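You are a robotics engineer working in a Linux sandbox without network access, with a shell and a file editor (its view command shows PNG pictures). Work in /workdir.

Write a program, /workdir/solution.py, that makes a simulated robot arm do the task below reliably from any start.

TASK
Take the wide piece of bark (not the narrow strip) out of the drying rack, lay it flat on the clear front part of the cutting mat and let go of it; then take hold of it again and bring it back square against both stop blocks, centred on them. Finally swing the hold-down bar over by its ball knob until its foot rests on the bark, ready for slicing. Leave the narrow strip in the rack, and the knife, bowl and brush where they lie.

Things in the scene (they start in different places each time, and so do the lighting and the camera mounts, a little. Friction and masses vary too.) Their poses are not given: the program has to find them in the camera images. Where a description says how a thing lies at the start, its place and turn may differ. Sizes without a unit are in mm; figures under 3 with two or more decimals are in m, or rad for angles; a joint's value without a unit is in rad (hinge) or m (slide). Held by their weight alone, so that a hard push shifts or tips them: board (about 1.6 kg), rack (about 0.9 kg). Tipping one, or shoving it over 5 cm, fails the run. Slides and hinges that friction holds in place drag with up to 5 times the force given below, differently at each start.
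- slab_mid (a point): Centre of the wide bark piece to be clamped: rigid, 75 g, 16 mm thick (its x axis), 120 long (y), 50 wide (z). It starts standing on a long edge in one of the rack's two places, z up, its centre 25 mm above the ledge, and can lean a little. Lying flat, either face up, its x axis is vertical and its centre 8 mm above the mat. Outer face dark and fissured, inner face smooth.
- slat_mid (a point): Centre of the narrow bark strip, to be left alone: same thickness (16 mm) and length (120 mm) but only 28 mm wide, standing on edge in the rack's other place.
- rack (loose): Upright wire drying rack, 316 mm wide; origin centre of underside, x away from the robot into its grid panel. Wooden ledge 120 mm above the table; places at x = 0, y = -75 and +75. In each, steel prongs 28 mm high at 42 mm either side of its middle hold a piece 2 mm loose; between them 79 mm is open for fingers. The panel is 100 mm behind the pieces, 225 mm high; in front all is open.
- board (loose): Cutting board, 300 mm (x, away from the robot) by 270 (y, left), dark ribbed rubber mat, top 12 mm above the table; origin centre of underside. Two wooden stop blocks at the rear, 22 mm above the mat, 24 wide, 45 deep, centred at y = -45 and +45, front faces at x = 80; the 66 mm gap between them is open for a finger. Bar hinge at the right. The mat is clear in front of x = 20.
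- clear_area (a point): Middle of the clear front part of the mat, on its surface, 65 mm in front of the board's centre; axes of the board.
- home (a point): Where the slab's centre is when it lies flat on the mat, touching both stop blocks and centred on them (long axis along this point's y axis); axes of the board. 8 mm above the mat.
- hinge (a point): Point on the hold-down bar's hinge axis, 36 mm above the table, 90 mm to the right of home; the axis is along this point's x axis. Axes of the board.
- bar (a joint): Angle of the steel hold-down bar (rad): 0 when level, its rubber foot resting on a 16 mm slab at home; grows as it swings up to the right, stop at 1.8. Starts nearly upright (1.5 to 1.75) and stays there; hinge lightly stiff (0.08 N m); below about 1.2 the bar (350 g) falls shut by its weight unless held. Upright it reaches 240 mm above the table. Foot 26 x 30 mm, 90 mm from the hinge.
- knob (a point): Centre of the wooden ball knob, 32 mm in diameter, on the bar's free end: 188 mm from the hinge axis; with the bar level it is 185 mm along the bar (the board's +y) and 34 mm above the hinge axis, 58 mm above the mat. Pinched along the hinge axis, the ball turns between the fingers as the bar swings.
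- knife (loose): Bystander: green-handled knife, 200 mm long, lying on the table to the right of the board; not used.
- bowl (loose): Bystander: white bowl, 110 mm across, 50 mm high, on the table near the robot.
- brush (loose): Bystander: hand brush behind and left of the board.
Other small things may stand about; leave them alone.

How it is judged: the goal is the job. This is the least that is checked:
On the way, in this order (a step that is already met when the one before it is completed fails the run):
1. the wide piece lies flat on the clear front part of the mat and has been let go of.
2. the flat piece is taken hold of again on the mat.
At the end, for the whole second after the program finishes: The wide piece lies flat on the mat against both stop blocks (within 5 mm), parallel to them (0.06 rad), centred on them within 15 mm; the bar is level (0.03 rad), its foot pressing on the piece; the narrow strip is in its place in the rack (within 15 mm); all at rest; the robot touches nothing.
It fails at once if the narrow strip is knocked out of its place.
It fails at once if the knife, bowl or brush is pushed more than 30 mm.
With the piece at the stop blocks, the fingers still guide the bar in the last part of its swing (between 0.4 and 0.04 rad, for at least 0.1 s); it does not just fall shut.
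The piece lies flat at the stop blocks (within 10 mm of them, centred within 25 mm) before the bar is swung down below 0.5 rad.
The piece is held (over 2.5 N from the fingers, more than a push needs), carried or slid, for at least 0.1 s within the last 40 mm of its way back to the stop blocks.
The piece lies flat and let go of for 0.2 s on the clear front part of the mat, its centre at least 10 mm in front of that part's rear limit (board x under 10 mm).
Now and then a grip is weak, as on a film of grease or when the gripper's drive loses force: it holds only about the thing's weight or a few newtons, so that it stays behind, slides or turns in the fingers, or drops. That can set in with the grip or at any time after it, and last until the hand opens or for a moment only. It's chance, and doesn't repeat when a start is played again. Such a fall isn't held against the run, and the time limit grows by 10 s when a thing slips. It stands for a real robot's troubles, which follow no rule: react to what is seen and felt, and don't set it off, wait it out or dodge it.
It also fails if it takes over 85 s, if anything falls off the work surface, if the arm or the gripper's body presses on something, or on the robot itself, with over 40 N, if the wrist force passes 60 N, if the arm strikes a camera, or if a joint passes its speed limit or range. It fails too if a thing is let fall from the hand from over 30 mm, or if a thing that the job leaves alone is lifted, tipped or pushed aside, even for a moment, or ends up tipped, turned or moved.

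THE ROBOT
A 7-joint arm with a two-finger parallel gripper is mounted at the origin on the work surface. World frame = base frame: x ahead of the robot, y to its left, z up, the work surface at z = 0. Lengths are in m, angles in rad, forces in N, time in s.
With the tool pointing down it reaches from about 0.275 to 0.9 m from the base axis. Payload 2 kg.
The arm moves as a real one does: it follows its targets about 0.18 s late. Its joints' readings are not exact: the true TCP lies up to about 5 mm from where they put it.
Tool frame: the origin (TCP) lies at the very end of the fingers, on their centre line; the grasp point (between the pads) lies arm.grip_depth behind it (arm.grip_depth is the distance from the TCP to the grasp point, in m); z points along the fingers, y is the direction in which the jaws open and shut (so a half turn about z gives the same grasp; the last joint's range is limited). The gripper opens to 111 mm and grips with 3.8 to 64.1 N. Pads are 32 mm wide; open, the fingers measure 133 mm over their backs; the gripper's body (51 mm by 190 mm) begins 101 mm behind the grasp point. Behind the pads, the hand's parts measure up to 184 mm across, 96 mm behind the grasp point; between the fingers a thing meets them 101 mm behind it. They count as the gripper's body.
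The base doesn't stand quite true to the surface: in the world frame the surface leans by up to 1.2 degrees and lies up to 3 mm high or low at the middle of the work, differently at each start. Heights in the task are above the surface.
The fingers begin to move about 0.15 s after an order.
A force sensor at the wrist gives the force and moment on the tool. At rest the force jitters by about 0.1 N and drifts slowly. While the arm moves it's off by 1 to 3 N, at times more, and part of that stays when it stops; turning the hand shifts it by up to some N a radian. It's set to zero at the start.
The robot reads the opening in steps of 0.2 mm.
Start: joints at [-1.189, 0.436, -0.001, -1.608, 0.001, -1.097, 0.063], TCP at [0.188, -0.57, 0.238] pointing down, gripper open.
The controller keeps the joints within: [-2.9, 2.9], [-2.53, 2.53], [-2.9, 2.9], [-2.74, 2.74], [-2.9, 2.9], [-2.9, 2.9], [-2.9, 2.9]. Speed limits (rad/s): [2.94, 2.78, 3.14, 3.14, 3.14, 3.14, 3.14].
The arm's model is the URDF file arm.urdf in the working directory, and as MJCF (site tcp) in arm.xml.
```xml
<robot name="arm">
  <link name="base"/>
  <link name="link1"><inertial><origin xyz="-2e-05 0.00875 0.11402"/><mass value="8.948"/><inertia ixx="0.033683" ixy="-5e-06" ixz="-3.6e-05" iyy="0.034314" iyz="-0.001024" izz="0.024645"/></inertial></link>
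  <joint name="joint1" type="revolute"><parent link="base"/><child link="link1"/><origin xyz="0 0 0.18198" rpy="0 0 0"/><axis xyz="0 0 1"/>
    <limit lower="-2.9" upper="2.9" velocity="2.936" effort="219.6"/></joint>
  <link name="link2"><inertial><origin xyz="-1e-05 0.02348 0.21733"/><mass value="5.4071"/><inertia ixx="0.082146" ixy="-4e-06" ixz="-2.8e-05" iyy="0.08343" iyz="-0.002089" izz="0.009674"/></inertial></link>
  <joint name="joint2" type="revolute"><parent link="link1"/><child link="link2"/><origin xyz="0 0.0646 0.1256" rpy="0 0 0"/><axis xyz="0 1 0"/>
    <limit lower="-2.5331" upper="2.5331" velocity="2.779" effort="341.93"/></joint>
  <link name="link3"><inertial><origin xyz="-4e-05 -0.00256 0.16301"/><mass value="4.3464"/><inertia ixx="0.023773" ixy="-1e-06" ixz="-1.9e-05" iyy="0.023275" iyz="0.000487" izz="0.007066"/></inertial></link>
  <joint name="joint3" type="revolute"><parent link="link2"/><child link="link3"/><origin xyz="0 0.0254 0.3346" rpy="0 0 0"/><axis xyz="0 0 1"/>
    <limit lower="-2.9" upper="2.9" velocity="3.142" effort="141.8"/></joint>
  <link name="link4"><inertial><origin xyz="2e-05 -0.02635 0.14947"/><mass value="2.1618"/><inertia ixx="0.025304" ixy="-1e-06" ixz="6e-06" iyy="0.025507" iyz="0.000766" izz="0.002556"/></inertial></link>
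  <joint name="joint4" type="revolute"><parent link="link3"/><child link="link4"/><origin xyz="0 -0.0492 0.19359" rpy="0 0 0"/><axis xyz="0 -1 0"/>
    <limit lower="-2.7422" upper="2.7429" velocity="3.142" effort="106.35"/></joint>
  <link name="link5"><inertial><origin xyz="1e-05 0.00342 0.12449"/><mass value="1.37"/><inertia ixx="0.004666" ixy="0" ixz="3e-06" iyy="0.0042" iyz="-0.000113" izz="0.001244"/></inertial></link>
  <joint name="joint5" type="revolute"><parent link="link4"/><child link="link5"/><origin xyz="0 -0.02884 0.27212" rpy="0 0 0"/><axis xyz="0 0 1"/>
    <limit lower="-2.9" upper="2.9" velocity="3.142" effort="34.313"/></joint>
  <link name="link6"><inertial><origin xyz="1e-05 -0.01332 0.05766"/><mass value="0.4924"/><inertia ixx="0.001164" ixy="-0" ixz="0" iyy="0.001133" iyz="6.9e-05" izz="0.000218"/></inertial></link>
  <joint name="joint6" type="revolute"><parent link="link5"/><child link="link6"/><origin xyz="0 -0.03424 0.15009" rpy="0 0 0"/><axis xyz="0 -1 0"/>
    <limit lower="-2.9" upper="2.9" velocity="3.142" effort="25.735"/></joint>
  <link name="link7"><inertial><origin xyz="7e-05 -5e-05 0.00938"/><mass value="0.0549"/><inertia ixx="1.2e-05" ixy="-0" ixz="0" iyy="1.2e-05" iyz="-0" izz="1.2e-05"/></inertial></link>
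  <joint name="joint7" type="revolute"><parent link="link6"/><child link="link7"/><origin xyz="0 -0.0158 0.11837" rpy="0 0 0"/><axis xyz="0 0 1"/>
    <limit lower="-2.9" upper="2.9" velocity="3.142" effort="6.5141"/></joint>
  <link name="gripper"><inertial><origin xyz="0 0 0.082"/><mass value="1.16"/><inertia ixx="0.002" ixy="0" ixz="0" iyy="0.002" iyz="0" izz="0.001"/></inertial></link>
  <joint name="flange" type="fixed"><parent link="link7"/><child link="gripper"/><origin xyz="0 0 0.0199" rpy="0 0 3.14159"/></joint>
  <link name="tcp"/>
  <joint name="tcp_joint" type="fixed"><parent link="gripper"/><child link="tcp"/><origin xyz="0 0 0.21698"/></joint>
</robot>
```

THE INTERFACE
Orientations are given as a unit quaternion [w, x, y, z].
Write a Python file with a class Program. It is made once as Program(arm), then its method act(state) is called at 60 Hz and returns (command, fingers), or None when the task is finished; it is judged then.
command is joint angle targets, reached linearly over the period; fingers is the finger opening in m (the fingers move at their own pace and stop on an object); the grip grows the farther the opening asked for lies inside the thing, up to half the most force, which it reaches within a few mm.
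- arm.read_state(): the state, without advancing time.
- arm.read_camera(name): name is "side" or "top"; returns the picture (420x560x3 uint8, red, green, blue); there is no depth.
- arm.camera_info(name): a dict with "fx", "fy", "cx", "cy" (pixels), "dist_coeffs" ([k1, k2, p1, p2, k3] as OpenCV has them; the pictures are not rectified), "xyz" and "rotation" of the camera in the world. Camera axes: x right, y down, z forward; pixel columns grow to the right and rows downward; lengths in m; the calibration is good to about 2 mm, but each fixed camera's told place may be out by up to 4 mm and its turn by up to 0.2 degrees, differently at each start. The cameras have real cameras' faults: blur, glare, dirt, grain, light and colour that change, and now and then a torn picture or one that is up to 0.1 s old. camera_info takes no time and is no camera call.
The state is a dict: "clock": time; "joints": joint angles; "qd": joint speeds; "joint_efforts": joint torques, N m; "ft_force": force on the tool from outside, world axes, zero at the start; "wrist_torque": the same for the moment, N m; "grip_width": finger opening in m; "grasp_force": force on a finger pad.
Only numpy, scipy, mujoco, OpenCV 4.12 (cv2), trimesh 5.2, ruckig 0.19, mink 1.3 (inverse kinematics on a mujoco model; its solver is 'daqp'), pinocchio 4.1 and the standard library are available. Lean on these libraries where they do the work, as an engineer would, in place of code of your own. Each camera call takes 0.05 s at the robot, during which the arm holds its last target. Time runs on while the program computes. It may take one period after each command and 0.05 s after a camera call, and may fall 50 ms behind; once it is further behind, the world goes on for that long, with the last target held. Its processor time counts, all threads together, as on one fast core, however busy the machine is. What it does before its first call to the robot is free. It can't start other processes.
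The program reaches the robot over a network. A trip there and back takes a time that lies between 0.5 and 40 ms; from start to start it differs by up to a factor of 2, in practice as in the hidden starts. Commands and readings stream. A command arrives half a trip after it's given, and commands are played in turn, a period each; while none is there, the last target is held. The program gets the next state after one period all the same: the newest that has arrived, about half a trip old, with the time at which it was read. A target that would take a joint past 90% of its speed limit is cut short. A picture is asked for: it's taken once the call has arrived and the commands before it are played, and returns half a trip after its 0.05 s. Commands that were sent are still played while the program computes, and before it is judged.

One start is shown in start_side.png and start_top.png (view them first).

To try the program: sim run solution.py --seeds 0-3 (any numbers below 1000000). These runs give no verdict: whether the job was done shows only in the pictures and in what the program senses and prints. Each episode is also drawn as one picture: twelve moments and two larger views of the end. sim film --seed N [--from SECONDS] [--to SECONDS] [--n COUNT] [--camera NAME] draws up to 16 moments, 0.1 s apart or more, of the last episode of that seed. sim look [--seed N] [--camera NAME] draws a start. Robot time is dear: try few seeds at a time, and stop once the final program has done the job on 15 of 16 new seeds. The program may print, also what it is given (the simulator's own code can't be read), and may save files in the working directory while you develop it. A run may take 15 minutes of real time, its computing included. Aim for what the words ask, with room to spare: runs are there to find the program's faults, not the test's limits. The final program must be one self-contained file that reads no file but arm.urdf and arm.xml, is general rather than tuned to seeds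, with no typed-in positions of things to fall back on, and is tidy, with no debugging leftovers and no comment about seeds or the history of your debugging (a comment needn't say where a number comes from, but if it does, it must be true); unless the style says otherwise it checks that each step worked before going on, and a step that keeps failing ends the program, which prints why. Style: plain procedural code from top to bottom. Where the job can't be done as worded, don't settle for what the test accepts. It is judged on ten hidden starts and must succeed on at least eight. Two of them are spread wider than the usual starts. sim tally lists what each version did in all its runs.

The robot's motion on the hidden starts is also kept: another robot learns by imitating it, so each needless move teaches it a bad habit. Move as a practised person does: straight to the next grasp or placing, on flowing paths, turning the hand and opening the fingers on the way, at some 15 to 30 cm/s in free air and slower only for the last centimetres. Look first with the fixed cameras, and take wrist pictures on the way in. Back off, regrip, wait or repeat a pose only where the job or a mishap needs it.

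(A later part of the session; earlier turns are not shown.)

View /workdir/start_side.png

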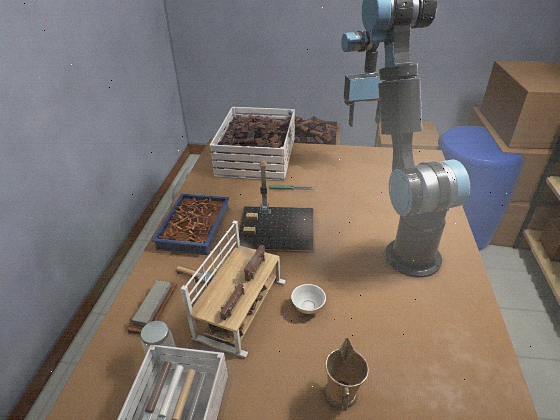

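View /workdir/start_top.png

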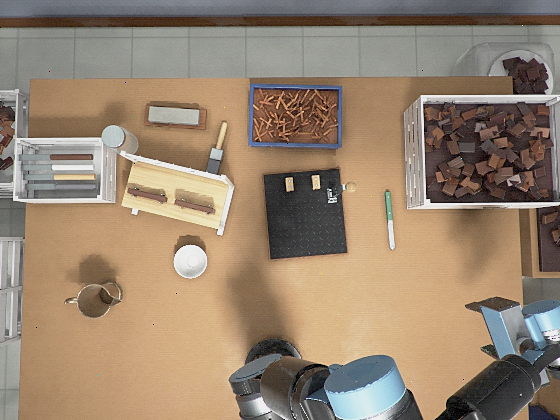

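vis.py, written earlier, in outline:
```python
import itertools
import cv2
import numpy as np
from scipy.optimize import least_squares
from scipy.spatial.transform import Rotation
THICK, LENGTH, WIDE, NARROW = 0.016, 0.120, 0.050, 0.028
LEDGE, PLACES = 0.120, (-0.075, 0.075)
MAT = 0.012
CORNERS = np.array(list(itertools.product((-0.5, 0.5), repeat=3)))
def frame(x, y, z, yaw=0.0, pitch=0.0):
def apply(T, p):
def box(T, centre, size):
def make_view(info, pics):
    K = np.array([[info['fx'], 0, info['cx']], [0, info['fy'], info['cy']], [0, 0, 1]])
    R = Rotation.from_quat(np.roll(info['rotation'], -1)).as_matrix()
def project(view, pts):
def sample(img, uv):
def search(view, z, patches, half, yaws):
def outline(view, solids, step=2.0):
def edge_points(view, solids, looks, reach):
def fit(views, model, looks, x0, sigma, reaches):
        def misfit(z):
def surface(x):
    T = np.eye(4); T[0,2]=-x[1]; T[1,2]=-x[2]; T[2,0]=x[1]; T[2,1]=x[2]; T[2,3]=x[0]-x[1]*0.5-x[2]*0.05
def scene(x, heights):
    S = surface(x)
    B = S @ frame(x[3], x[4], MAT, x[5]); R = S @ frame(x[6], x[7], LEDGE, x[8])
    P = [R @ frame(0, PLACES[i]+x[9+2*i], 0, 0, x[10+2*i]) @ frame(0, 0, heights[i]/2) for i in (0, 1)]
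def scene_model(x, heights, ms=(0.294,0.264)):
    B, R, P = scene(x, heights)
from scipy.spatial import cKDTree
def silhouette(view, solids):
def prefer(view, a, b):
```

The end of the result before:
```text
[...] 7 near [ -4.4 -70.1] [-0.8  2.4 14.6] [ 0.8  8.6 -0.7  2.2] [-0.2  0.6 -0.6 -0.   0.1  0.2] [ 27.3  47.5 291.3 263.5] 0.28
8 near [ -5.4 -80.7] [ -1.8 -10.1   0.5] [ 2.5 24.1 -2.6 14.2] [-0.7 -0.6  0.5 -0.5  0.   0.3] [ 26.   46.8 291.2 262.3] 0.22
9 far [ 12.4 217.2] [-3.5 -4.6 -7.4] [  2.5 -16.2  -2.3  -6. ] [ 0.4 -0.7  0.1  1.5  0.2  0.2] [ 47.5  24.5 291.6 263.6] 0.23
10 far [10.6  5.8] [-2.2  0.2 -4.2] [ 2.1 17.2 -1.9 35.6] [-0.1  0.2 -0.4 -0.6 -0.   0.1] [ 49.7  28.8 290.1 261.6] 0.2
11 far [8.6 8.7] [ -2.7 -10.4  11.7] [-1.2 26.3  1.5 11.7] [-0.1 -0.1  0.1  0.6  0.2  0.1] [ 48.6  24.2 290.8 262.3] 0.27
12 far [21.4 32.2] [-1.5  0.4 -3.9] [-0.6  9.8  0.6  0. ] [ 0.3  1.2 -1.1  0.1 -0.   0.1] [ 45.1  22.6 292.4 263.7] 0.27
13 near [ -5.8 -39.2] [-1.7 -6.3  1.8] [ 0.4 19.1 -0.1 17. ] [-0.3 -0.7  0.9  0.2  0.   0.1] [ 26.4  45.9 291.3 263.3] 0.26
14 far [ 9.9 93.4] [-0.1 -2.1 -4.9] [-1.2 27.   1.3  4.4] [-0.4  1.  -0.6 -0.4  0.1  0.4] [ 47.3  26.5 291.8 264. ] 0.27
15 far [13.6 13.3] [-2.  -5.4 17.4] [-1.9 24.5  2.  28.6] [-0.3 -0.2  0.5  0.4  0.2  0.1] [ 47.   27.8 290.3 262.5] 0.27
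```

```bash
cd /workdir; python - <<'E'
import mujoco,numpy as np
m=mujoco.MjModel.from_xml_path('arm.xml');d=mujoco.MjData(m);d.qpos=[-1.189, 0.436, -0.001, -1.608, 0.001, -1.097, 0.063];mujoco.mj_forward(m,d);print(d.site_xmat.reshape(3,3).round(2))
E
cat > mot.py <<'E'

import mink, mujoco, pickle, os
from types import SimpleNamespace
DT=1/60
bot = SimpleNamespace()
DOWN = np.array([[0., 1, 0], [1, 0, 0], [0, 0, -1]])
def setup(arm):
    bot.arm=arm
    model = mujoco.MjModel.from_xml_path('arm.xml')
    bot.ik = mink.Configuration(model); bot.fk = mink.Configuration(model)
    bot.reach = mink.FrameTask('tcp', 'site', 1.0, 0.5)
    bot.elbow = mink.PostureTask(model, cost=[0,0,.02,0,0,0,0]); bot.elbow.set_target(np.zeros(7))
    bot.log=[]; bot.tag=''
def tcp():
    bot.fk.update(bot.state['joints']); return bot.fk.get_transform_frame_to_world('tcp','site').as_matrix()
def command(pose):
    bot.pose=np.array(pose,float)
    T=frame(*pose[:5]); T[:3,:3]=T[:3,:3]@bot.down
    bot.reach.set_target(mink.SE3.from_matrix(T))
    for _ in range(2):
        bot.ik.integrate_inplace(mink.solve_ik(bot.ik,[bot.reach,bot.elbow],1.0,'daqp',1e-6),1.0)
    bot.log.append(dict(bot.state,pose=bot.pose.copy(),tcp=tcp()[:3,3],q=bot.ik.q.copy(),tag=bot.tag))
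    return bot.ik.q.copy(), float(pose[5])
def plan(legs, blend=0.4):
    poses=[bot.pose]; times=[0]
    for p,v in legs:
        d=np.array(p)-poses[-1]
        times.append(times[-1]+max(np.linalg.norm(d[:3])/v,*abs(d[3:5])/1.0,abs(d[5])/.2,DT)); poses.append(np.array(p))
    n=int(blend/DT); w=np.hanning(n+2)[1:-1]; w/=w.sum()
    t=np.arange(1-n,times[-1]/DT+n)*DT
    return np.array([np.convolve(np.interp(t,times,c),w,'valid') for c in np.transpose(poses)]).T
def move(legs,blend=.4):
    for p in plan(legs,blend): yield command(p)
def hold(t):
    for _ in range(int(t/DT)): yield command(bot.pose)
def look(n=3):
    return [make_view(bot.arm.camera_info(c),[bot.arm.read_camera(c) for _ in range(n)]) for c in ('top','side')]
def snap(name):
    bot.log.append(dict(snap=name,**{c:[bot.arm.read_camera(c) for _ in range(2)] for c in('top','side')},**{c+'_info':bot.arm.camera_info(c) for c in('top','side')},tcp=tcp()))
def P(T,p,tilt,w):
    return np.r_[apply(T,p),np.arctan2(T[1,0],T[0,0]),tilt,w]
def guard(legs,axis,thr,blend=.4):
    h=[]
    for p in plan(legs,blend):
        yield command(p)
        h.append(bot.state['ft_force']@axis)
        if len(h)>20 and h[-1]-np.median(h[-20:-8])>thr:
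            print('touch',bot.state['clock'],tcp()[:3,3],bot.pose[:3])
            bot.pose[:3]=tcp()[:3,3]; return True
def job():
    V=look(); v=V[0]
    b=search(v,MAT,BOARD_P,(.17,.155),np.arange(-.7,.71,.07)); r=search(v,.15,RACK_P,(.045,.15),np.arange(-1,1.01,.05))
    x0=[0,0,0,*b[1:],*r[1:],0,0,0,0,0,0,0,0,0,0]; sg=[.002,.009,.009,.02,.02,.1,.02,.02,.1,.004,.03,.004,.03,.8,.8,.8,.8,.4,.4]
    res=[];M=[]
    for H in ((WIDE,NARROW),(NARROW,WIDE)):
        x,E=fit(V,lambda x:scene_model(x,H,(.292,.263)),LOOKS,x0,sg,(5,3,2,1.5))
        M.append([silhouette(v,scene_model(x,H)[0][3:]) for v in V]); res.append((x,H))
    k=int(sum(prefer(v,M[0][k],M[1][k]) for k,v in enumerate(V))<0); x,H=res[k]
    B,R,Pc=scene(x,H); S=Pc[k]; print(k,x.round(4)); bot.log.append(dict(B=B,S=S,x=x))
    yield None
    T=tcp(); bot.ik.update(bot.state['joints']); yaw=np.arctan2(T[1,1],T[0,1]); bot.down=DOWN
    if abs(yaw)>np.pi/2: yaw-=np.pi*np.sign(yaw); bot.down=DOWN*[-1,-1,1]
    bot.pose=np.r_[T[:3,3],yaw,0,.111]
    up=P(S,(0,0,.085),0,.05); mid=(bot.pose+up)/2; mid[2]=.3
    bot.tag='go'; yield from move([(mid,.28),(up,.28),(P(S,(0,0,.035),0,.05),.15),(P(S,(0,0,.003),0,.04),.07)],.5)
    yield from hold(.4); snap('pre')
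    bot.tag='close'
    for w in np.arange(.04,.012,-.02*DT):
        yield command(np.r_[bot.pose[:5],w])
    yield from hold(.5)
    bot.tag='carry'; th=np.radians(45)
    at=lambda h,w=.012,dx=0:P(B,(-.09+.028*np.sin(th)-.008*np.cos(th)+dx,0.01,.028*np.cos(th)+.008*np.sin(th)+h),th,w)
    over=P(B,(-.08,.01,.17),.2,.012)
    yield from move([(P(S,(0,0,.055),0,.012),.12),(over,.25),(at(.02),.2)])
    bot.tag='down'; yield from guard([(at(-.015),.025)],np.array([0,0,1]),2.5)
    yield from hold(.6); snap('down')
    bot.tag='open'; p=bot.pose.copy(); p[5]=.03
    yield from move([(p,.1)]); yield from hold(.4); snap('open')
    p[:3]+=B[:3,0]*.035; bot.tag='out'
    yield from move([(p,.05)]); yield from hold(.3); snap('out')
    p[2]+=.03
    yield from move([(p,.1),(P(B,(-.065,.01,.05),0,.085),.15)]); yield from hold(.4); snap('above')
    bot.tag='touch'; yield from guard([(P(B,(-.065,.01,.015),0,.085),.1),(P(B,(-.065,.01,-.012),0,.085),.025)],np.array([0,0,1]),2.5)
    yield from hold(.6); snap('touch')
    p=bot.pose.copy(); p[2]+=.003; yield from move([(p,.1)]); bot.tag='close2'; bot.pose[5]=.045; yield from hold(1.2); snap('closed')
    bot.pose[5]=.085; yield from hold(.8)
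    yield from move([(P(B,(-.065,.01,.2),0,.085),.2),(np.r_[.25,-.4,.3,0,0,.085],.25)]); yield from hold(.4); snap('away')
class Program:
    def __init__(s,arm): setup(arm); s.g=job()
    def act(s,st):
        bot.state=st
        try:
            r=next(s.g)
            return (st['joints'],.111) if r is None else r
        except StopIteration:
            pickle.dump(bot.log,open('exp.pkl','wb')); return None
E
cat vis.py mot.py > exp.py; sim run exp.py --seeds 0
```

```text
[[ 0.31 -0.95  0.  ]
 [-0.95 -0.31 -0.  ]
 [ 0.   -0.   -1.  ]]
seed 0: ran (27.72 s, 0.31 s of it while the program computed)
  peaks (forces smoothed over 0.04 s; joint_speed as a share of its limit): {'wrist_N': 49.74, 'joint_speed': 0.43}
  printed:
    0 [ 5.000e-04 -1.000e-04  1.660e-02  4.989e-01 -2.541e-01 -1.468e-01
      4.504e-01  3.451e-01  4.088e-01 -3.000e-04 -3.800e-03  6.000e-04
     -6.300e-03 -4.606e-01 -1.288e+00  5.747e-01  2.957e-01 -1.705e-01
     -6.600e-02]
    touch 12.4083 [ 0.42523417 -0.23382935  0.0359559 ] [ 0.42530629 -0.23372379  0.03096537]
    touch 19.6417 [ 0.43621688 -0.23497517  0.00968992] [ 0.43604513 -0.23487614  0.00464956]
seed 0 drawn, picture: /workdir/pics/film_17_0.png
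1 run
```

View /workdir/pics/film_17_0.png

```bash
cd /workdir; python -c "import matplotlib; print(matplotlib.__version__)"; cat > an.py <<'E'
import pickle,numpy as np,cv2
from vis import *
np.set_printoptions(linewidth=200,suppress=True,precision=1)
L=pickle.load(open('exp.pkl','rb'))
S=[l for l in L if 'snap' in l]; T=[l for l in L if 'tag' in l]
for i,l in enumerate(T):
    if i%(12 if l['tag'] in('go','carry','out','open') else 5)==0 and l['clock']<23: print(l['tag'],'%.2f'%l['clock'],l['pose'][[0,1,2,5]]*1e3,(l['tcp']-l['pose'][:3])*1e3,l['ft_force'],'%.1f %.1f'%(l['grip_width']*1e3,l['grasp_force']))
rows=[]
for c in('side','top'):
  r=[]
  for s in S:
    v=make_view(s[c+'_info'],s[c]); p=project(v,(s['tcp'] if s['snap']!='away' else S[-2]['tcp'])[:3,3]); o=p.astype(int)-[45,55]
    im=cv2.resize(v['rgb'][o[1]:o[1]+90,o[0]:o[0]+90].astype(np.uint8),None,fx=5,fy=5,interpolation=cv2.INTER_CUBIC)
    cv2.circle(im,tuple(((p-o+.5)*5).astype(int)),2,(0,255,0),-1); r.append(im)
  rows+=[np.hstack(r[:4]),np.hstack(r[4:])]
cv2.imwrite('pics/z.png',np.vstack(rows)[...,::-1])
E
python an.py
```

View /workdir/pics/z.png

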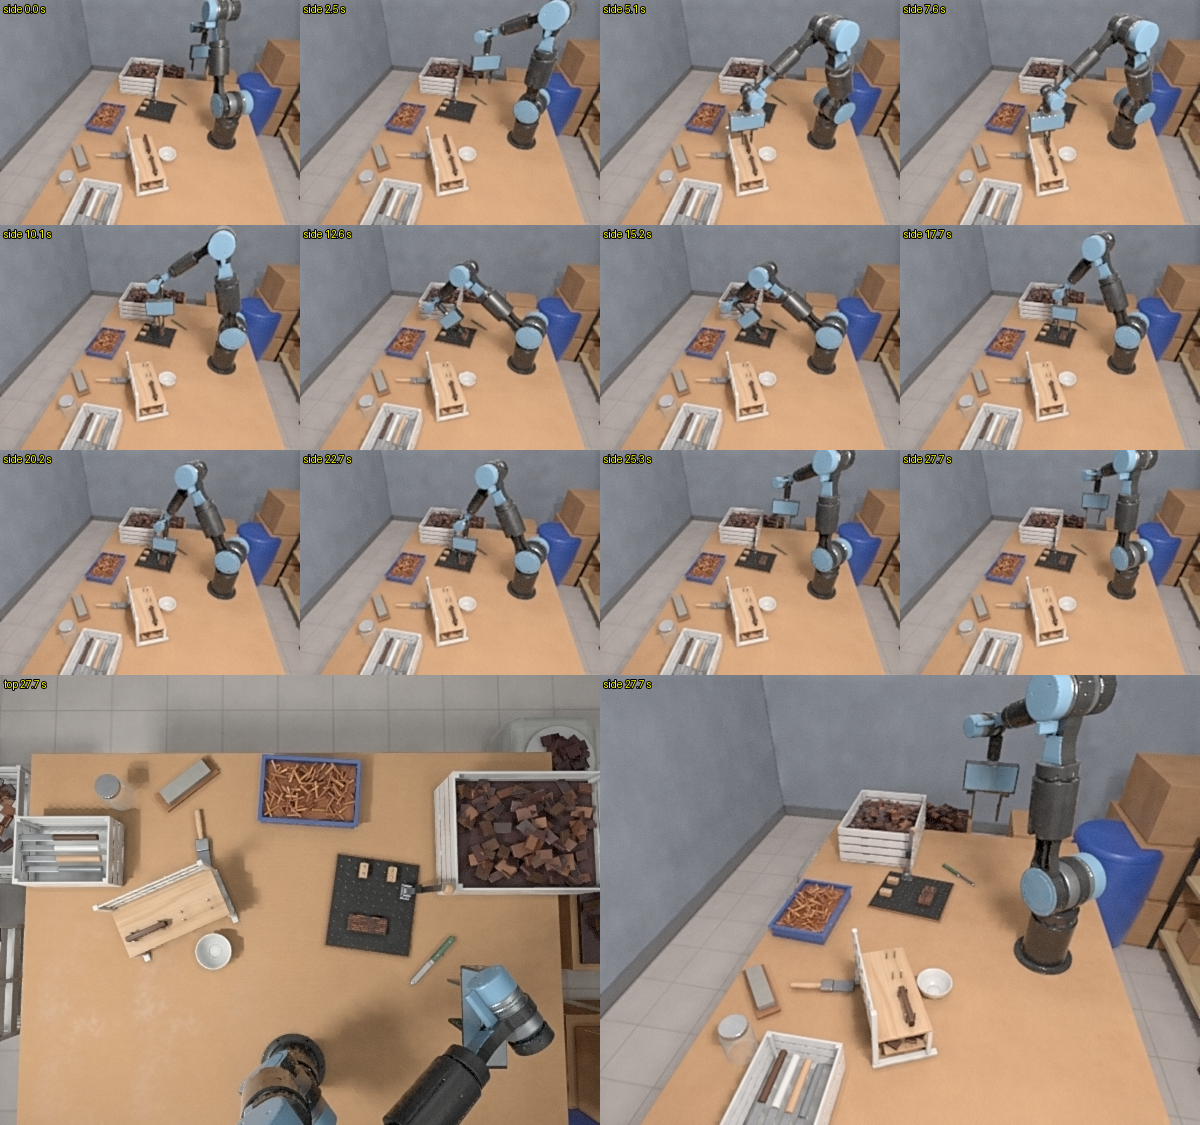

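```text
go 0.69 [ 187.4 -569.5  237.8  111. ] [ 0. -0.  0.] [-0.1  0.   0. ] 111.2 0.0
go 0.89 [ 189.3 -564.   238.6  110.6] [-2.  -5.3 -1.1] [-0.  -0.2 -0.1] 111.0 0.0
go 1.09 [ 201.9 -527.7  244.   108. ] [-13.4 -34.6  -6.7] [-0.6 -1.  -0.2] 110.6 0.0
go 1.29 [ 220.  -475.6  251.7  104.2] [-18.9 -51.7  -8.6] [-1.3 -0.9 -0.2] 108.4 0.0
go 1.49 [ 238.3 -423.2  259.4  100.4] [-18.6 -53.7  -7.3] [0.4 0.8 0.3] 104.5 0.0
go 1.69 [ 256.5 -370.8  267.2   96.6] [-18.5 -53.9  -7.2] [-0.  -0.4 -0.6] 100.9 0.0
go 1.89 [ 274.7 -318.4  274.9   92.8] [-18.2 -54.4  -7.2] [1.1 0.  0.2] 97.0 0.0
go 2.09 [ 292.9 -266.1  282.7   89. ] [-18.2 -54.4  -7.2] [-0.1  0.2 -0.1] 93.3 0.0
go 2.29 [ 311.1 -213.7  290.4   85.2] [-18.3 -54.4  -7.3] [0.8 0.6 0.5] 89.4 0.0
go 2.49 [ 329.3 -161.3  296.6   81.4] [-18.2 -54.5  -5.8] [-1.4  0.3 -0.5] 85.8 0.0
go 2.69 [ 347.5 -108.9  293.7   77.6] [-18.  -54.6   3. ] [-0.8  0.1  0. ] 81.9 0.0
go 2.89 [365.7 -56.6 285.6  73.8] [-18.7 -54.4   9. ] [-0.3 -1.2  0.8] 78.0 0.0
go 3.09 [383.9  -4.3 277.4  70. ] [-19.1 -54.5  10. ] [0.2 1.9 0.6] 74.3 0.0
go 3.29 [402.1  48.  269.2  66.2] [-20.  -54.6   9.6] [ 0.1 -0.2 -0.3] 70.4 0.0
go 3.49 [420.3 100.4 261.1  62.4] [-20.  -54.8   9.8] [ 0.1  0.9 -0.8] 66.7 0.0
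go 3.69 [438.4 152.7 252.9  58.6] [-20.1 -54.9   9.9] [-0.5 -0.8  0.4] 62.9 0.0
go 3.89 [456.6 205.  244.7  54.9] [-20.1 -55.   10.1] [ 0.1  0.1 -1. ] 59.2 0.0
go 4.09 [473.4 253.1 234.7  51.4] [-18.3 -50.7  12. ] [-0.2 -0.7  0.5] 55.3 0.0
go 4.29 [479.8 271.9 212.5  50. ] [ -9.  -22.3  23.3] [-0.5  1.1  0.7] 51.8 0.0
go 4.49 [480.1 272.9 186.2  49. ] [-1.7 -2.7 27.1] [-0.1  1.5 -0.2] 50.1 0.0
go 4.69 [480.1 273.2 169.5  45.4] [-0.4 -1.4 18.5] [-0.9 -0.8  0. ] 49.2 0.0
go 4.89 [480.2 273.4 156.9  41.4] [ 0.1 -0.7 13.9] [-0.2 -0.1  0.3] 45.8 0.0
go 5.09 [480.2 273.5 152.3  40. ] [-0.1 -0.1  5.7] [-0.7  0.2 -0.7] 41.9 0.0
go 5.29 [480.2 273.5 152.2  40. ] [-0.2  0.2  0.7] [-0.4 -0.  -0.1] 40.2 0.0
go 5.49 [480.2 273.5 152.2  40. ] [0.2 0.1 0.5] [-0.4  0.1  0.2] 40.0 0.0
close 5.61 [480.2 273.5 152.2  40. ] [0.2 0.1 0.4] [-0.4  0.2  0.2] 40.0 0.0
close 5.97 [480.2 273.5 152.2  38.3] [ 0. -0.  0.] [-0.4  0.2  0.1] 40.0 0.0
close 6.06 [480.2 273.5 152.2  36.7] [ 0. -0.  0.] [-0.4  0.2  0.1] 40.0 0.0
close 6.14 [480.2 273.5 152.2  35. ] [ 0. -0.  0.] [-0.4  0.2  0.1] 39.3 0.0
close 6.22 [480.2 273.5 152.2  33.3] [ 0. -0.  0.] [-0.5  0.1 -0. ] 37.8 0.0
close 6.31 [480.2 273.5 152.2  31.7] [ 0. -0.  0.] [-0.5  0.2  0. ] 36.1 0.0
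close 6.39 [480.2 273.5 152.2  30. ] [ 0. -0. -0.] [-0.4  0.1  0.1] 34.6 0.0
close 6.47 [480.2 273.5 152.2  28.3] [-0. -0. -0.] [-0.5  0.3  0.2] 32.8 0.0
close 6.56 [480.2 273.5 152.2  26.7] [0. 0. 0.] [-0.4  0.1  0. ] 31.1 0.0
close 6.64 [480.2 273.5 152.2  25. ] [ 0. -0.  0.] [-0.4  0.1  0.1] 29.4 0.0
close 6.72 [480.2 273.5 152.2  23.3] [ 0. -0.  0.] [-0.4  0.1  0.1] 27.9 0.0
close 6.81 [480.2 273.5 152.2  21.7] [0. 0. 0.] [-0.4  0.1  0.1] 26.1 0.0
close 6.89 [480.2 273.5 152.2  20. ] [ 0. -0.  0.] [-0.4  0.1  0.2] 24.4 0.0
close 6.97 [480.2 273.5 152.2  18.3] [ 0. -0.  0.] [-0.4  0.2  0.1] 22.9 0.0
close 7.06 [480.2 273.5 152.2  16.7] [0. 0. 0.] [-0.4  0.2  0.1] 21.2 0.0
close 7.14 [480.2 273.5 152.2  15. ] [ 0. -0. -0.] [-0.4  0.2  0.1] 19.4 0.0
close 7.22 [480.2 273.5 152.2  13.3] [ 0. -0.  0.] [-0.5  0.2  0.1] 17.7 0.1
close 7.31 [480.2 273.5 152.2  12.3] [-0.  -0.1 -0. ] [-0.5  0.1  0.1] 16.2 0.1
close 7.39 [480.2 273.5 152.2  12.3] [-0. -0. -0.] [-0.5  0.1  0.1] 16.0 32.0
close 7.47 [480.2 273.5 152.2  12.3] [-0. -0. -0.] [-0.5  0.1 -0. ] 16.0 32.0
close 7.56 [480.2 273.5 152.2  12.3] [-0. -0. -0.] [-0.5  0.1  0. ] 16.0 32.0
close 7.64 [480.2 273.5 152.2  12.3] [-0. -0. -0.] [-0.5  0.1  0.1] 16.0 32.0
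close 7.72 [480.2 273.5 152.2  12.3] [-0. -0. -0.] [-0.6  0.1  0.1] 16.0 32.0
carry 7.97 [480.2 273.4 155.5  12.3] [ 0.   0.  -3.2] [-0.6  0.1  0. ] 16.0 32.0
carry 8.18 [480.1 273.1 175.2  12.2] [ -1.3  -0.5 -20.8] [-1.1  0.5 -1.5] 16.0 32.0
carry 8.38 [479.6 269.2 197.4  12. ] [  0.2   4.  -22.8] [-0.7 -0.8 -0.7] 16.0 32.0
carry 8.57 [475.5 233.3 202.2  12. ] [ 4.2 35.2 -5.8] [-0.6  0.7 -1.3] 16.0 32.0
carry 8.78 [469.7 183.7 199.6  12. ] [ 6.2 50.1  2.1] [ 1.9  0.3 -0.7] 16.0 32.0
carry 8.97 [464.  134.1 197.   12. ] [ 6.7 50.3  3. ] [-0.3 -0.9  0.5] 16.0 32.0
carry 9.18 [458.3  84.5 194.5  12. ] [ 6.7 50.3  3.1] [ 0.2 -0.3 -1.2] 16.0 32.0
carry 9.38 [452.5  34.9 191.9  12. ] [ 6.5 50.7  3.1] [ 0.3 -0.2 -0.4] 16.0 32.0
carry 9.57 [446.8 -14.7 189.3  12. ] [ 6.4 50.9  3.1] [ 1.8 -0.3 -1.3] 16.0 32.0
carry 9.78 [441.  -64.3 186.7  12. ] [ 6.6 51.   4.1] [ 1.4  0.3 -1. ] 16.0 32.0
carry 9.97 [ 435.3 -113.9  184.1   12. ] [ 5.4 51.1  3.7] [-0.6  0.7 -1.5] 16.0 32.0
carry 10.18 [ 429.6 -163.5  181.6   12. ] [ 5.4 51.2  3.7] [ 0.9  0.9 -0.9] 16.0 32.0
carry 10.38 [ 424.  -212.1  178.2   12. ] [ 5.2 50.3  4.5] [ 1.6 -1.4 -1.9] 16.0 32.0
carry 10.57 [ 422.  -234.8  155.5   12. ] [ 1.3 25.1 23.7] [ 1.4 -2.   0.2] 16.0 32.0
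carry 10.78 [ 423.3 -234.8  115.9   12. ] [-2.6 -0.1 43.5] [ 0.4 -2.6  0.2] 16.0 32.0
carry 10.97 [ 424.6 -234.4   76.3   12. ] [-2.6 -2.7 43.4] [ 1.9 -1.5 -1.4] 16.0 32.0
carry 11.18 [ 425.3 -234.1   54.2   12. ] [-1.7 -2.2 25.4] [ 0.2 -0.2 -3. ] 16.0 32.0
down 11.31 [ 425.3 -234.1   53.3   12. ] [-2.3 -1.4  5.2] [ 1.5 -1.8 -3.3] 16.0 32.0
down 11.39 [ 425.3 -234.1   53.2   12. ] [-2.9 -1.  -0.6] [ 1.2 -0.9 -3.8] 16.0 32.0
down 11.47 [ 425.3 -234.1   52.8   12. ] [-2.4 -1.2  0.1] [ 1.2 -0.8 -3.7] 16.0 32.0
down 11.56 [ 425.3 -234.1   51.6   12. ] [-1.  -1.4  3.1] [ 1.  -0.9 -1.9] 16.0 32.0
down 11.64 [ 425.3 -234.    49.7   12. ] [ 0.  -1.3  5.5] [ 1.1 -1.  -1.9] 16.0 32.0
down 11.72 [ 425.3 -234.    47.6   12. ] [ 0.5 -1.   7.3] [ 1.3 -0.9 -1.7] 16.0 32.0
down 11.81 [ 425.3 -234.    45.5   12. ] [ 0.4 -0.6  7.7] [ 0.9 -0.9 -1.8] 16.0 32.0
down 11.89 [ 425.3 -233.9   43.5   12. ] [ 0.3 -0.3  6.8] [ 1.3 -1.3 -2.7] 16.0 32.0
down 11.97 [ 425.3 -233.9   41.4   12. ] [-0.  -0.2  5.9] [ 1.4 -1.  -2.6] 16.0 32.0
down 12.06 [ 425.3 -233.9   39.3   12. ] [-0.2 -0.1  5.4] [ 1.1 -0.4 -2.7] 16.0 32.0
down 12.14 [ 425.3 -233.8   37.2   12. ] [-0.2 -0.1  5.2] [ 1.4 -0.8 -2.5] 16.0 32.0
down 12.22 [ 425.3 -233.8   35.1   12. ] [-0.1 -0.1  5.2] [ 1.1 -0.7 -2. ] 16.0 32.0
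down 12.31 [ 425.3 -233.8   33.    12. ] [-0.  -0.1  5.3] [ 1.2 -0.7 -2.3] 16.0 32.0
down 12.39 [ 425.3 -233.7   31.    12. ] [ 0.  -0.1  5.3] [ 1.2 -0.5 -2.2] 16.0 32.0
down 12.47 [ 425.2 -233.8   36.    12. ] [ 0.1 -0.1 -0.2] [ 6.8  0.1 14. ] 16.0 32.1
down 12.56 [ 425.2 -233.8   36.    12. ] [ 0.1 -0.1 -0.2] [ 5.7 -0.5 11.5] 16.0 32.1
down 12.64 [ 425.2 -233.8   36.    12. ] [ 0.1 -0.1 -0.1] [2.6 0.2 6.3] 16.0 32.1
down 12.72 [ 425.2 -233.8   36.    12. ] [ 0.1 -0.1 -0.1] [ 2.7 -0.   4.2] 16.0 32.0
down 12.81 [ 425.2 -233.8   36.    12. ] [ 0.1 -0.1 -0. ] [2.8 0.  3.6] 16.0 32.0
down 12.89 [ 425.2 -233.8   36.    12. ] [ 0.1 -0.1 -0. ] [ 2.7 -0.1  3.6] 16.0 32.0
down 12.97 [ 425.2 -233.8   36.    12. ] [ 0.1 -0.1 -0. ] [ 2.7 -0.1  3.6] 16.0 32.0
open 13.46 [ 425.2 -233.8   36.    15.6] [ 0.1 -0.1 -0. ] [ 2.7 -0.1  3.5] 16.0 32.0
open 13.66 [ 425.2 -233.8   36.    29.1] [ 0.2 -0.1 -0.2] [ 1.6 -1.1 -1.9] 16.2 0.1
open 13.86 [ 425.2 -233.8   36.    30. ] [ 0.1 -0.1 -0.8] [ 1.  -0.7 -1.8] 27.9 0.1
open 14.06 [ 425.2 -233.8   36.    30. ] [ 0.2 -0.1 -0.2] [ 1.1 -0.5 -1.7] 30.0 0.1
out 14.54 [ 425.3 -233.8   36.    30. ] [ 0.2  0.  -0.1] [ 1.2 -0.9 -1.7] 30.0 0.1
out 14.74 [ 429.3 -234.4   35.9   30. ] [-3.9  0.6 -0.1] [ 1.3 -0.8 -1.7] 30.0 0.1
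out 14.94 [ 438.8 -235.8   35.9   30. ] [-9.1  0.8  1.1] [ 0.6 -1.  -1.7] 30.0 0.1
out 15.14 [ 448.7 -237.3   35.9   30. ] [-10.2   0.9   0.1] [ 0.4 -0.5 -1.9] 30.0 0.1
out 15.34 [ 457.6 -238.6   35.9   30. ] [-9.3  1.3 -0.1] [ 0.7 -0.8 -2. ] 30.0 0.0
out 15.54 [ 459.9 -239.    35.9   30. ] [-3.   0.4 -0.2] [ 1.1 -1.  -1.5] 30.0 0.0
out 15.74 [ 459.9 -239.    35.9   30. ] [-0.5  0.1 -0.1] [ 1.5 -0.6 -1.4] 30.0 0.0
out 16.23 [ 459.9 -239.    35.9   30. ] [ 0.  -0.   0.1] [ 1.2 -0.6 -1.6] 30.0 0.0
out 16.43 [ 459.9 -239.    42.7   30. ] [-0.   0.  -6.5] [ 1.  -0.8 -1.5] 30.0 0.0
out 16.62 [ 459.4 -238.9   60.1   31. ] [ -0.2   0.3 -18.3] [ 1.1 -0.5 -2.6] 30.0 0.0
out 16.82 [ 455.1 -238.3   64.2   41.1] [ 4.7  0.1 -7.1] [ 2.2 -0.1 -0.7] 30.9 0.0
out 17.02 [ 449.  -237.5   62.2   55.1] [ 6.8  0.3 -0.6] [ 1.5 -0.7 -0.3] 39.7 0.0
out 17.23 [ 442.9 -236.7   60.1   69.1] [ 7.5 -0.1  2.8] [ 2.2 -1.1 -1.1] 53.6 0.0
out 17.43 [ 437.5 -235.9   58.2   81.8] [7.1 0.3 2.9] [ 1.5 -0.5 -1.4] 67.4 0.0
out 17.62 [ 436.1 -235.8   57.8   85. ] [2.  1.  3.1] [ 1.7  0.2 -0.7] 80.4 0.0
out 17.82 [ 436.  -235.8   57.8   85. ] [0.3 0.4 2.9] [ 2.2 -0.9  0.3] 84.9 0.0
out 18.02 [ 436.  -235.8   57.8   85. ] [0.9 0.3 0.6] [ 2.1 -0.8  0. ] 85.1 0.0
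touch 18.07 [ 436.  -235.8   57.8   85. ] [0.7 0.4 0.3] [ 2.3 -0.6  0.2] 85.1 0.0
touch 18.44 [ 436.  -235.8   57.6   85. ] [0.1 0.1 0. ] [ 2.2 -0.8  0.1] 85.1 0.0
touch 18.52 [ 436.  -235.7   55.8   85. ] [0.  0.1 1.8] [ 2.2 -0.9  0.2] 85.1 0.0
touch 18.61 [ 436.  -235.6   51.    85. ] [ 0.1 -0.1  6.5] [ 2.1 -0.7  0.3] 85.1 0.0
touch 18.69 [ 436.  -235.5   43.6   85. ] [ 0.5 -0.4 13. ] [ 2.1 -0.7  0.5] 85.1 0.0
touch 18.77 [ 436.  -235.4   35.3   85. ] [ 0.8 -0.6 17.8] [ 2.4 -0.9  1.4] 85.1 0.0
touch 18.86 [ 436.  -235.3   28.    85. ] [ 0.7 -0.7 18.9] [2.3 0.2 0.2] 85.1 0.0
touch 18.94 [ 436.  -235.2   22.8   85. ] [ 0.1 -0.5 16.1] [ 2.4 -0.3  0.2] 85.1 0.0
touch 19.02 [ 436.  -235.1   19.7   85. ] [-0.7 -0.2 11.1] [ 1.7 -1.1 -0.3] 85.1 0.0
touch 19.11 [ 436.  -235.1   17.6   85. ] [-1.1 -0.1  7.1] [ 1.7 -1.2 -0.2] 85.1 0.0
touch 19.19 [ 436.  -235.1   15.5   85. ] [-1.  -0.1  5.2] [ 1.6 -0.7  0.1] 85.1 0.0
touch 19.27 [ 436.  -235.    13.4   85. ] [-0.5 -0.2  5.1] [ 1.7 -0.9 -0. ] 85.1 0.0
touch 19.36 [ 436.  -235.    11.3   85. ] [ 0.1 -0.3  5.5] [ 2.  -1.1 -0.4] 85.1 0.0
touch 19.44 [ 436.  -235.     9.2   85. ] [ 0.4 -0.3  5.7] [ 2.  -0.6  0.1] 85.1 0.0
touch 19.52 [ 436.  -234.9    7.1   85. ] [ 0.3 -0.2  5.6] [ 2.2 -1.1  0.1] 85.1 0.0
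touch 19.61 [ 436.  -234.9    5.1   85. ] [ 0.2 -0.1  5.4] [ 2.4 -0.4 -0.3] 85.1 0.0
touch 19.69 [ 436.2 -235.     9.7   85. ] [-0.  -0.  -0.4] [ 2.6  3.7 57.9] 84.9 28.9
touch 19.77 [ 436.2 -235.     9.7   85. ] [ 0.  -0.  -0.3] [ 1.3  2.6 43.4] 85.1 21.6
touch 19.86 [ 436.2 -235.     9.7   85. ] [ 0.  -0.  -0.1] [ 1.   0.5 22.1] 85.1 10.9
touch 19.94 [ 436.2 -235.     9.7   85. ] [ 0.  -0.  -0.1] [ 1.6 -0.  17.6] 85.1 8.7
touch 20.02 [ 436.2 -235.     9.7   85. ] [ 0.  -0.  -0.1] [ 1.6 -0.  17.7] 85.1 8.7
touch 20.11 [ 436.2 -235.     9.7   85. ] [ 0.  -0.  -0.1] [ 1.7 -0.1 17.6] 85.1 8.7
touch 20.19 [ 436.2 -235.     9.7   85. ] [ 0.  -0.  -0.1] [ 1.7 -0.1 17.7] 85.1 8.7
touch 20.56 [ 436.2 -235.     9.7   85. ] [ 0.   0.  -0.1] [ 1.7 -0.  17.7] 85.1 8.7
touch 20.64 [ 436.2 -235.    10.1   85. ] [ 0.  -0.  -0.5] [ 1.7 -0.1 17.7] 85.1 8.7
touch 20.73 [ 436.2 -235.    11.1   85. ] [ 0.  -0.  -1.4] [ 1.5 -0.  16.7] 85.1 8.3
touch 20.81 [ 436.2 -235.    12.2   85. ] [ 0.   0.  -2.5] [ 1.6 -0.7  9.2] 85.1 4.5
touch 20.89 [ 436.2 -235.    12.7   85. ] [ 0.   0.  -2.7] [ 2.3 -1.1  0.2] 85.1 0.0
close2 20.98 [ 436.2 -235.    12.7   45. ] [-0.1  0.1 -2.1] [ 2.4 -1.1 -0.1] 85.1 0.0
close2 21.06 [ 436.2 -235.    12.7   45. ] [-0.3  0.2 -1.2] [ 2.1 -1.   0.1] 85.1 0.0
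close2 21.14 [ 436.2 -235.    12.7   45. ] [-0.2  0.1 -0.5] [ 2.1 -0.6  0.3] 83.8 0.0
close2 21.23 [ 436.2 -235.    12.7   45. ] [-0.1  0.1 -0.2] [ 2.4 -0.9  0.2] 67.2 0.0
close2 21.31 [ 436.2 -235.    12.7   45. ] [-0.3  0.1 -0.2] [ 2.2 -0.7 -0. ] 49.9 27.0
close2 21.39 [ 436.2 -235.    12.7   45. ] [-0.3  0.2 -0.2] [ 2.1 -0.7 -0.5] 49.9 32.0
close2 21.48 [ 436.2 -235.    12.7   45. ] [-0.3  0.2 -0.2] [ 2.1 -0.7 -0.4] 49.9 32.0
close2 21.56 [ 436.2 -235.    12.7   45. ] [-0.3  0.2 -0.2] [ 2.2 -0.7 -0.4] 49.9 32.0
close2 21.64 [ 436.2 -235.    12.7   45. ] [-0.3  0.2 -0.2] [ 2.1 -0.7 -0.6] 49.9 32.0
close2 21.73 [ 436.2 -235.    12.7   45. ] [-0.2  0.2 -0.1] [ 2.2 -0.7 -0.5] 49.9 32.0
close2 21.81 [ 436.2 -235.    12.7   45. ] [-0.2  0.1 -0. ] [ 2.2 -0.7 -0.7] 49.9 32.0
close2 21.89 [ 436.2 -235.    12.7   45. ] [-0.2  0.1 -0. ] [ 2.1 -0.7 -0.7] 49.9 32.0
close2 21.98 [ 436.2 -235.    12.7   45. ] [-0.3  0.1 -0. ] [ 2.1 -0.7 -0.5] 49.9 32.0
close2 22.06 [ 436.2 -235.    12.7   45. ] [-0.3  0.1 -0. ] [ 2.1 -0.7 -0.6] 49.9 32.0
close2 22.14 [ 436.2 -235.    12.7   45. ] [-0.2  0.2 -0. ] [ 2.2 -0.6 -0.6] 49.9 32.0
close2 22.51 [ 436.2 -235.    12.7   85. ] [-0.  0.  0.] [ 2.1 -0.6 -0.6] 49.9 32.0
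close2 22.59 [ 436.2 -235.    12.7   85. ] [0. 0. 0.] [ 2.2 -0.6 -0.5] 49.9 32.0
close2 22.68 [ 436.2 -235.    12.7   85. ] [0. 0. 0.] [ 2.1 -0.8  0.1] 59.6 0.0
close2 22.76 [ 436.2 -235.    12.7   85. ] [ 0.1 -0.   0. ] [ 2.1 -0.6  0.2] 78.6 0.0
close2 22.84 [ 436.2 -235.    12.7   85. ] [0.1 0.  0. ] [ 2.2 -0.7  0.1] 83.8 0.0
close2 22.93 [ 436.2 -235.    12.7   85. ] [0.1 0.  0. ] [ 2.2 -0.6  0.2] 84.9 0.0
Traceback (most recent call last):
  File "<string>", line 1, in <module>
    import matplotlib; print(matplotlib.__version__)
    ^^^^^^^^^^^^^^^^^
ModuleNotFoundError: No module named 'matplotlib'
```

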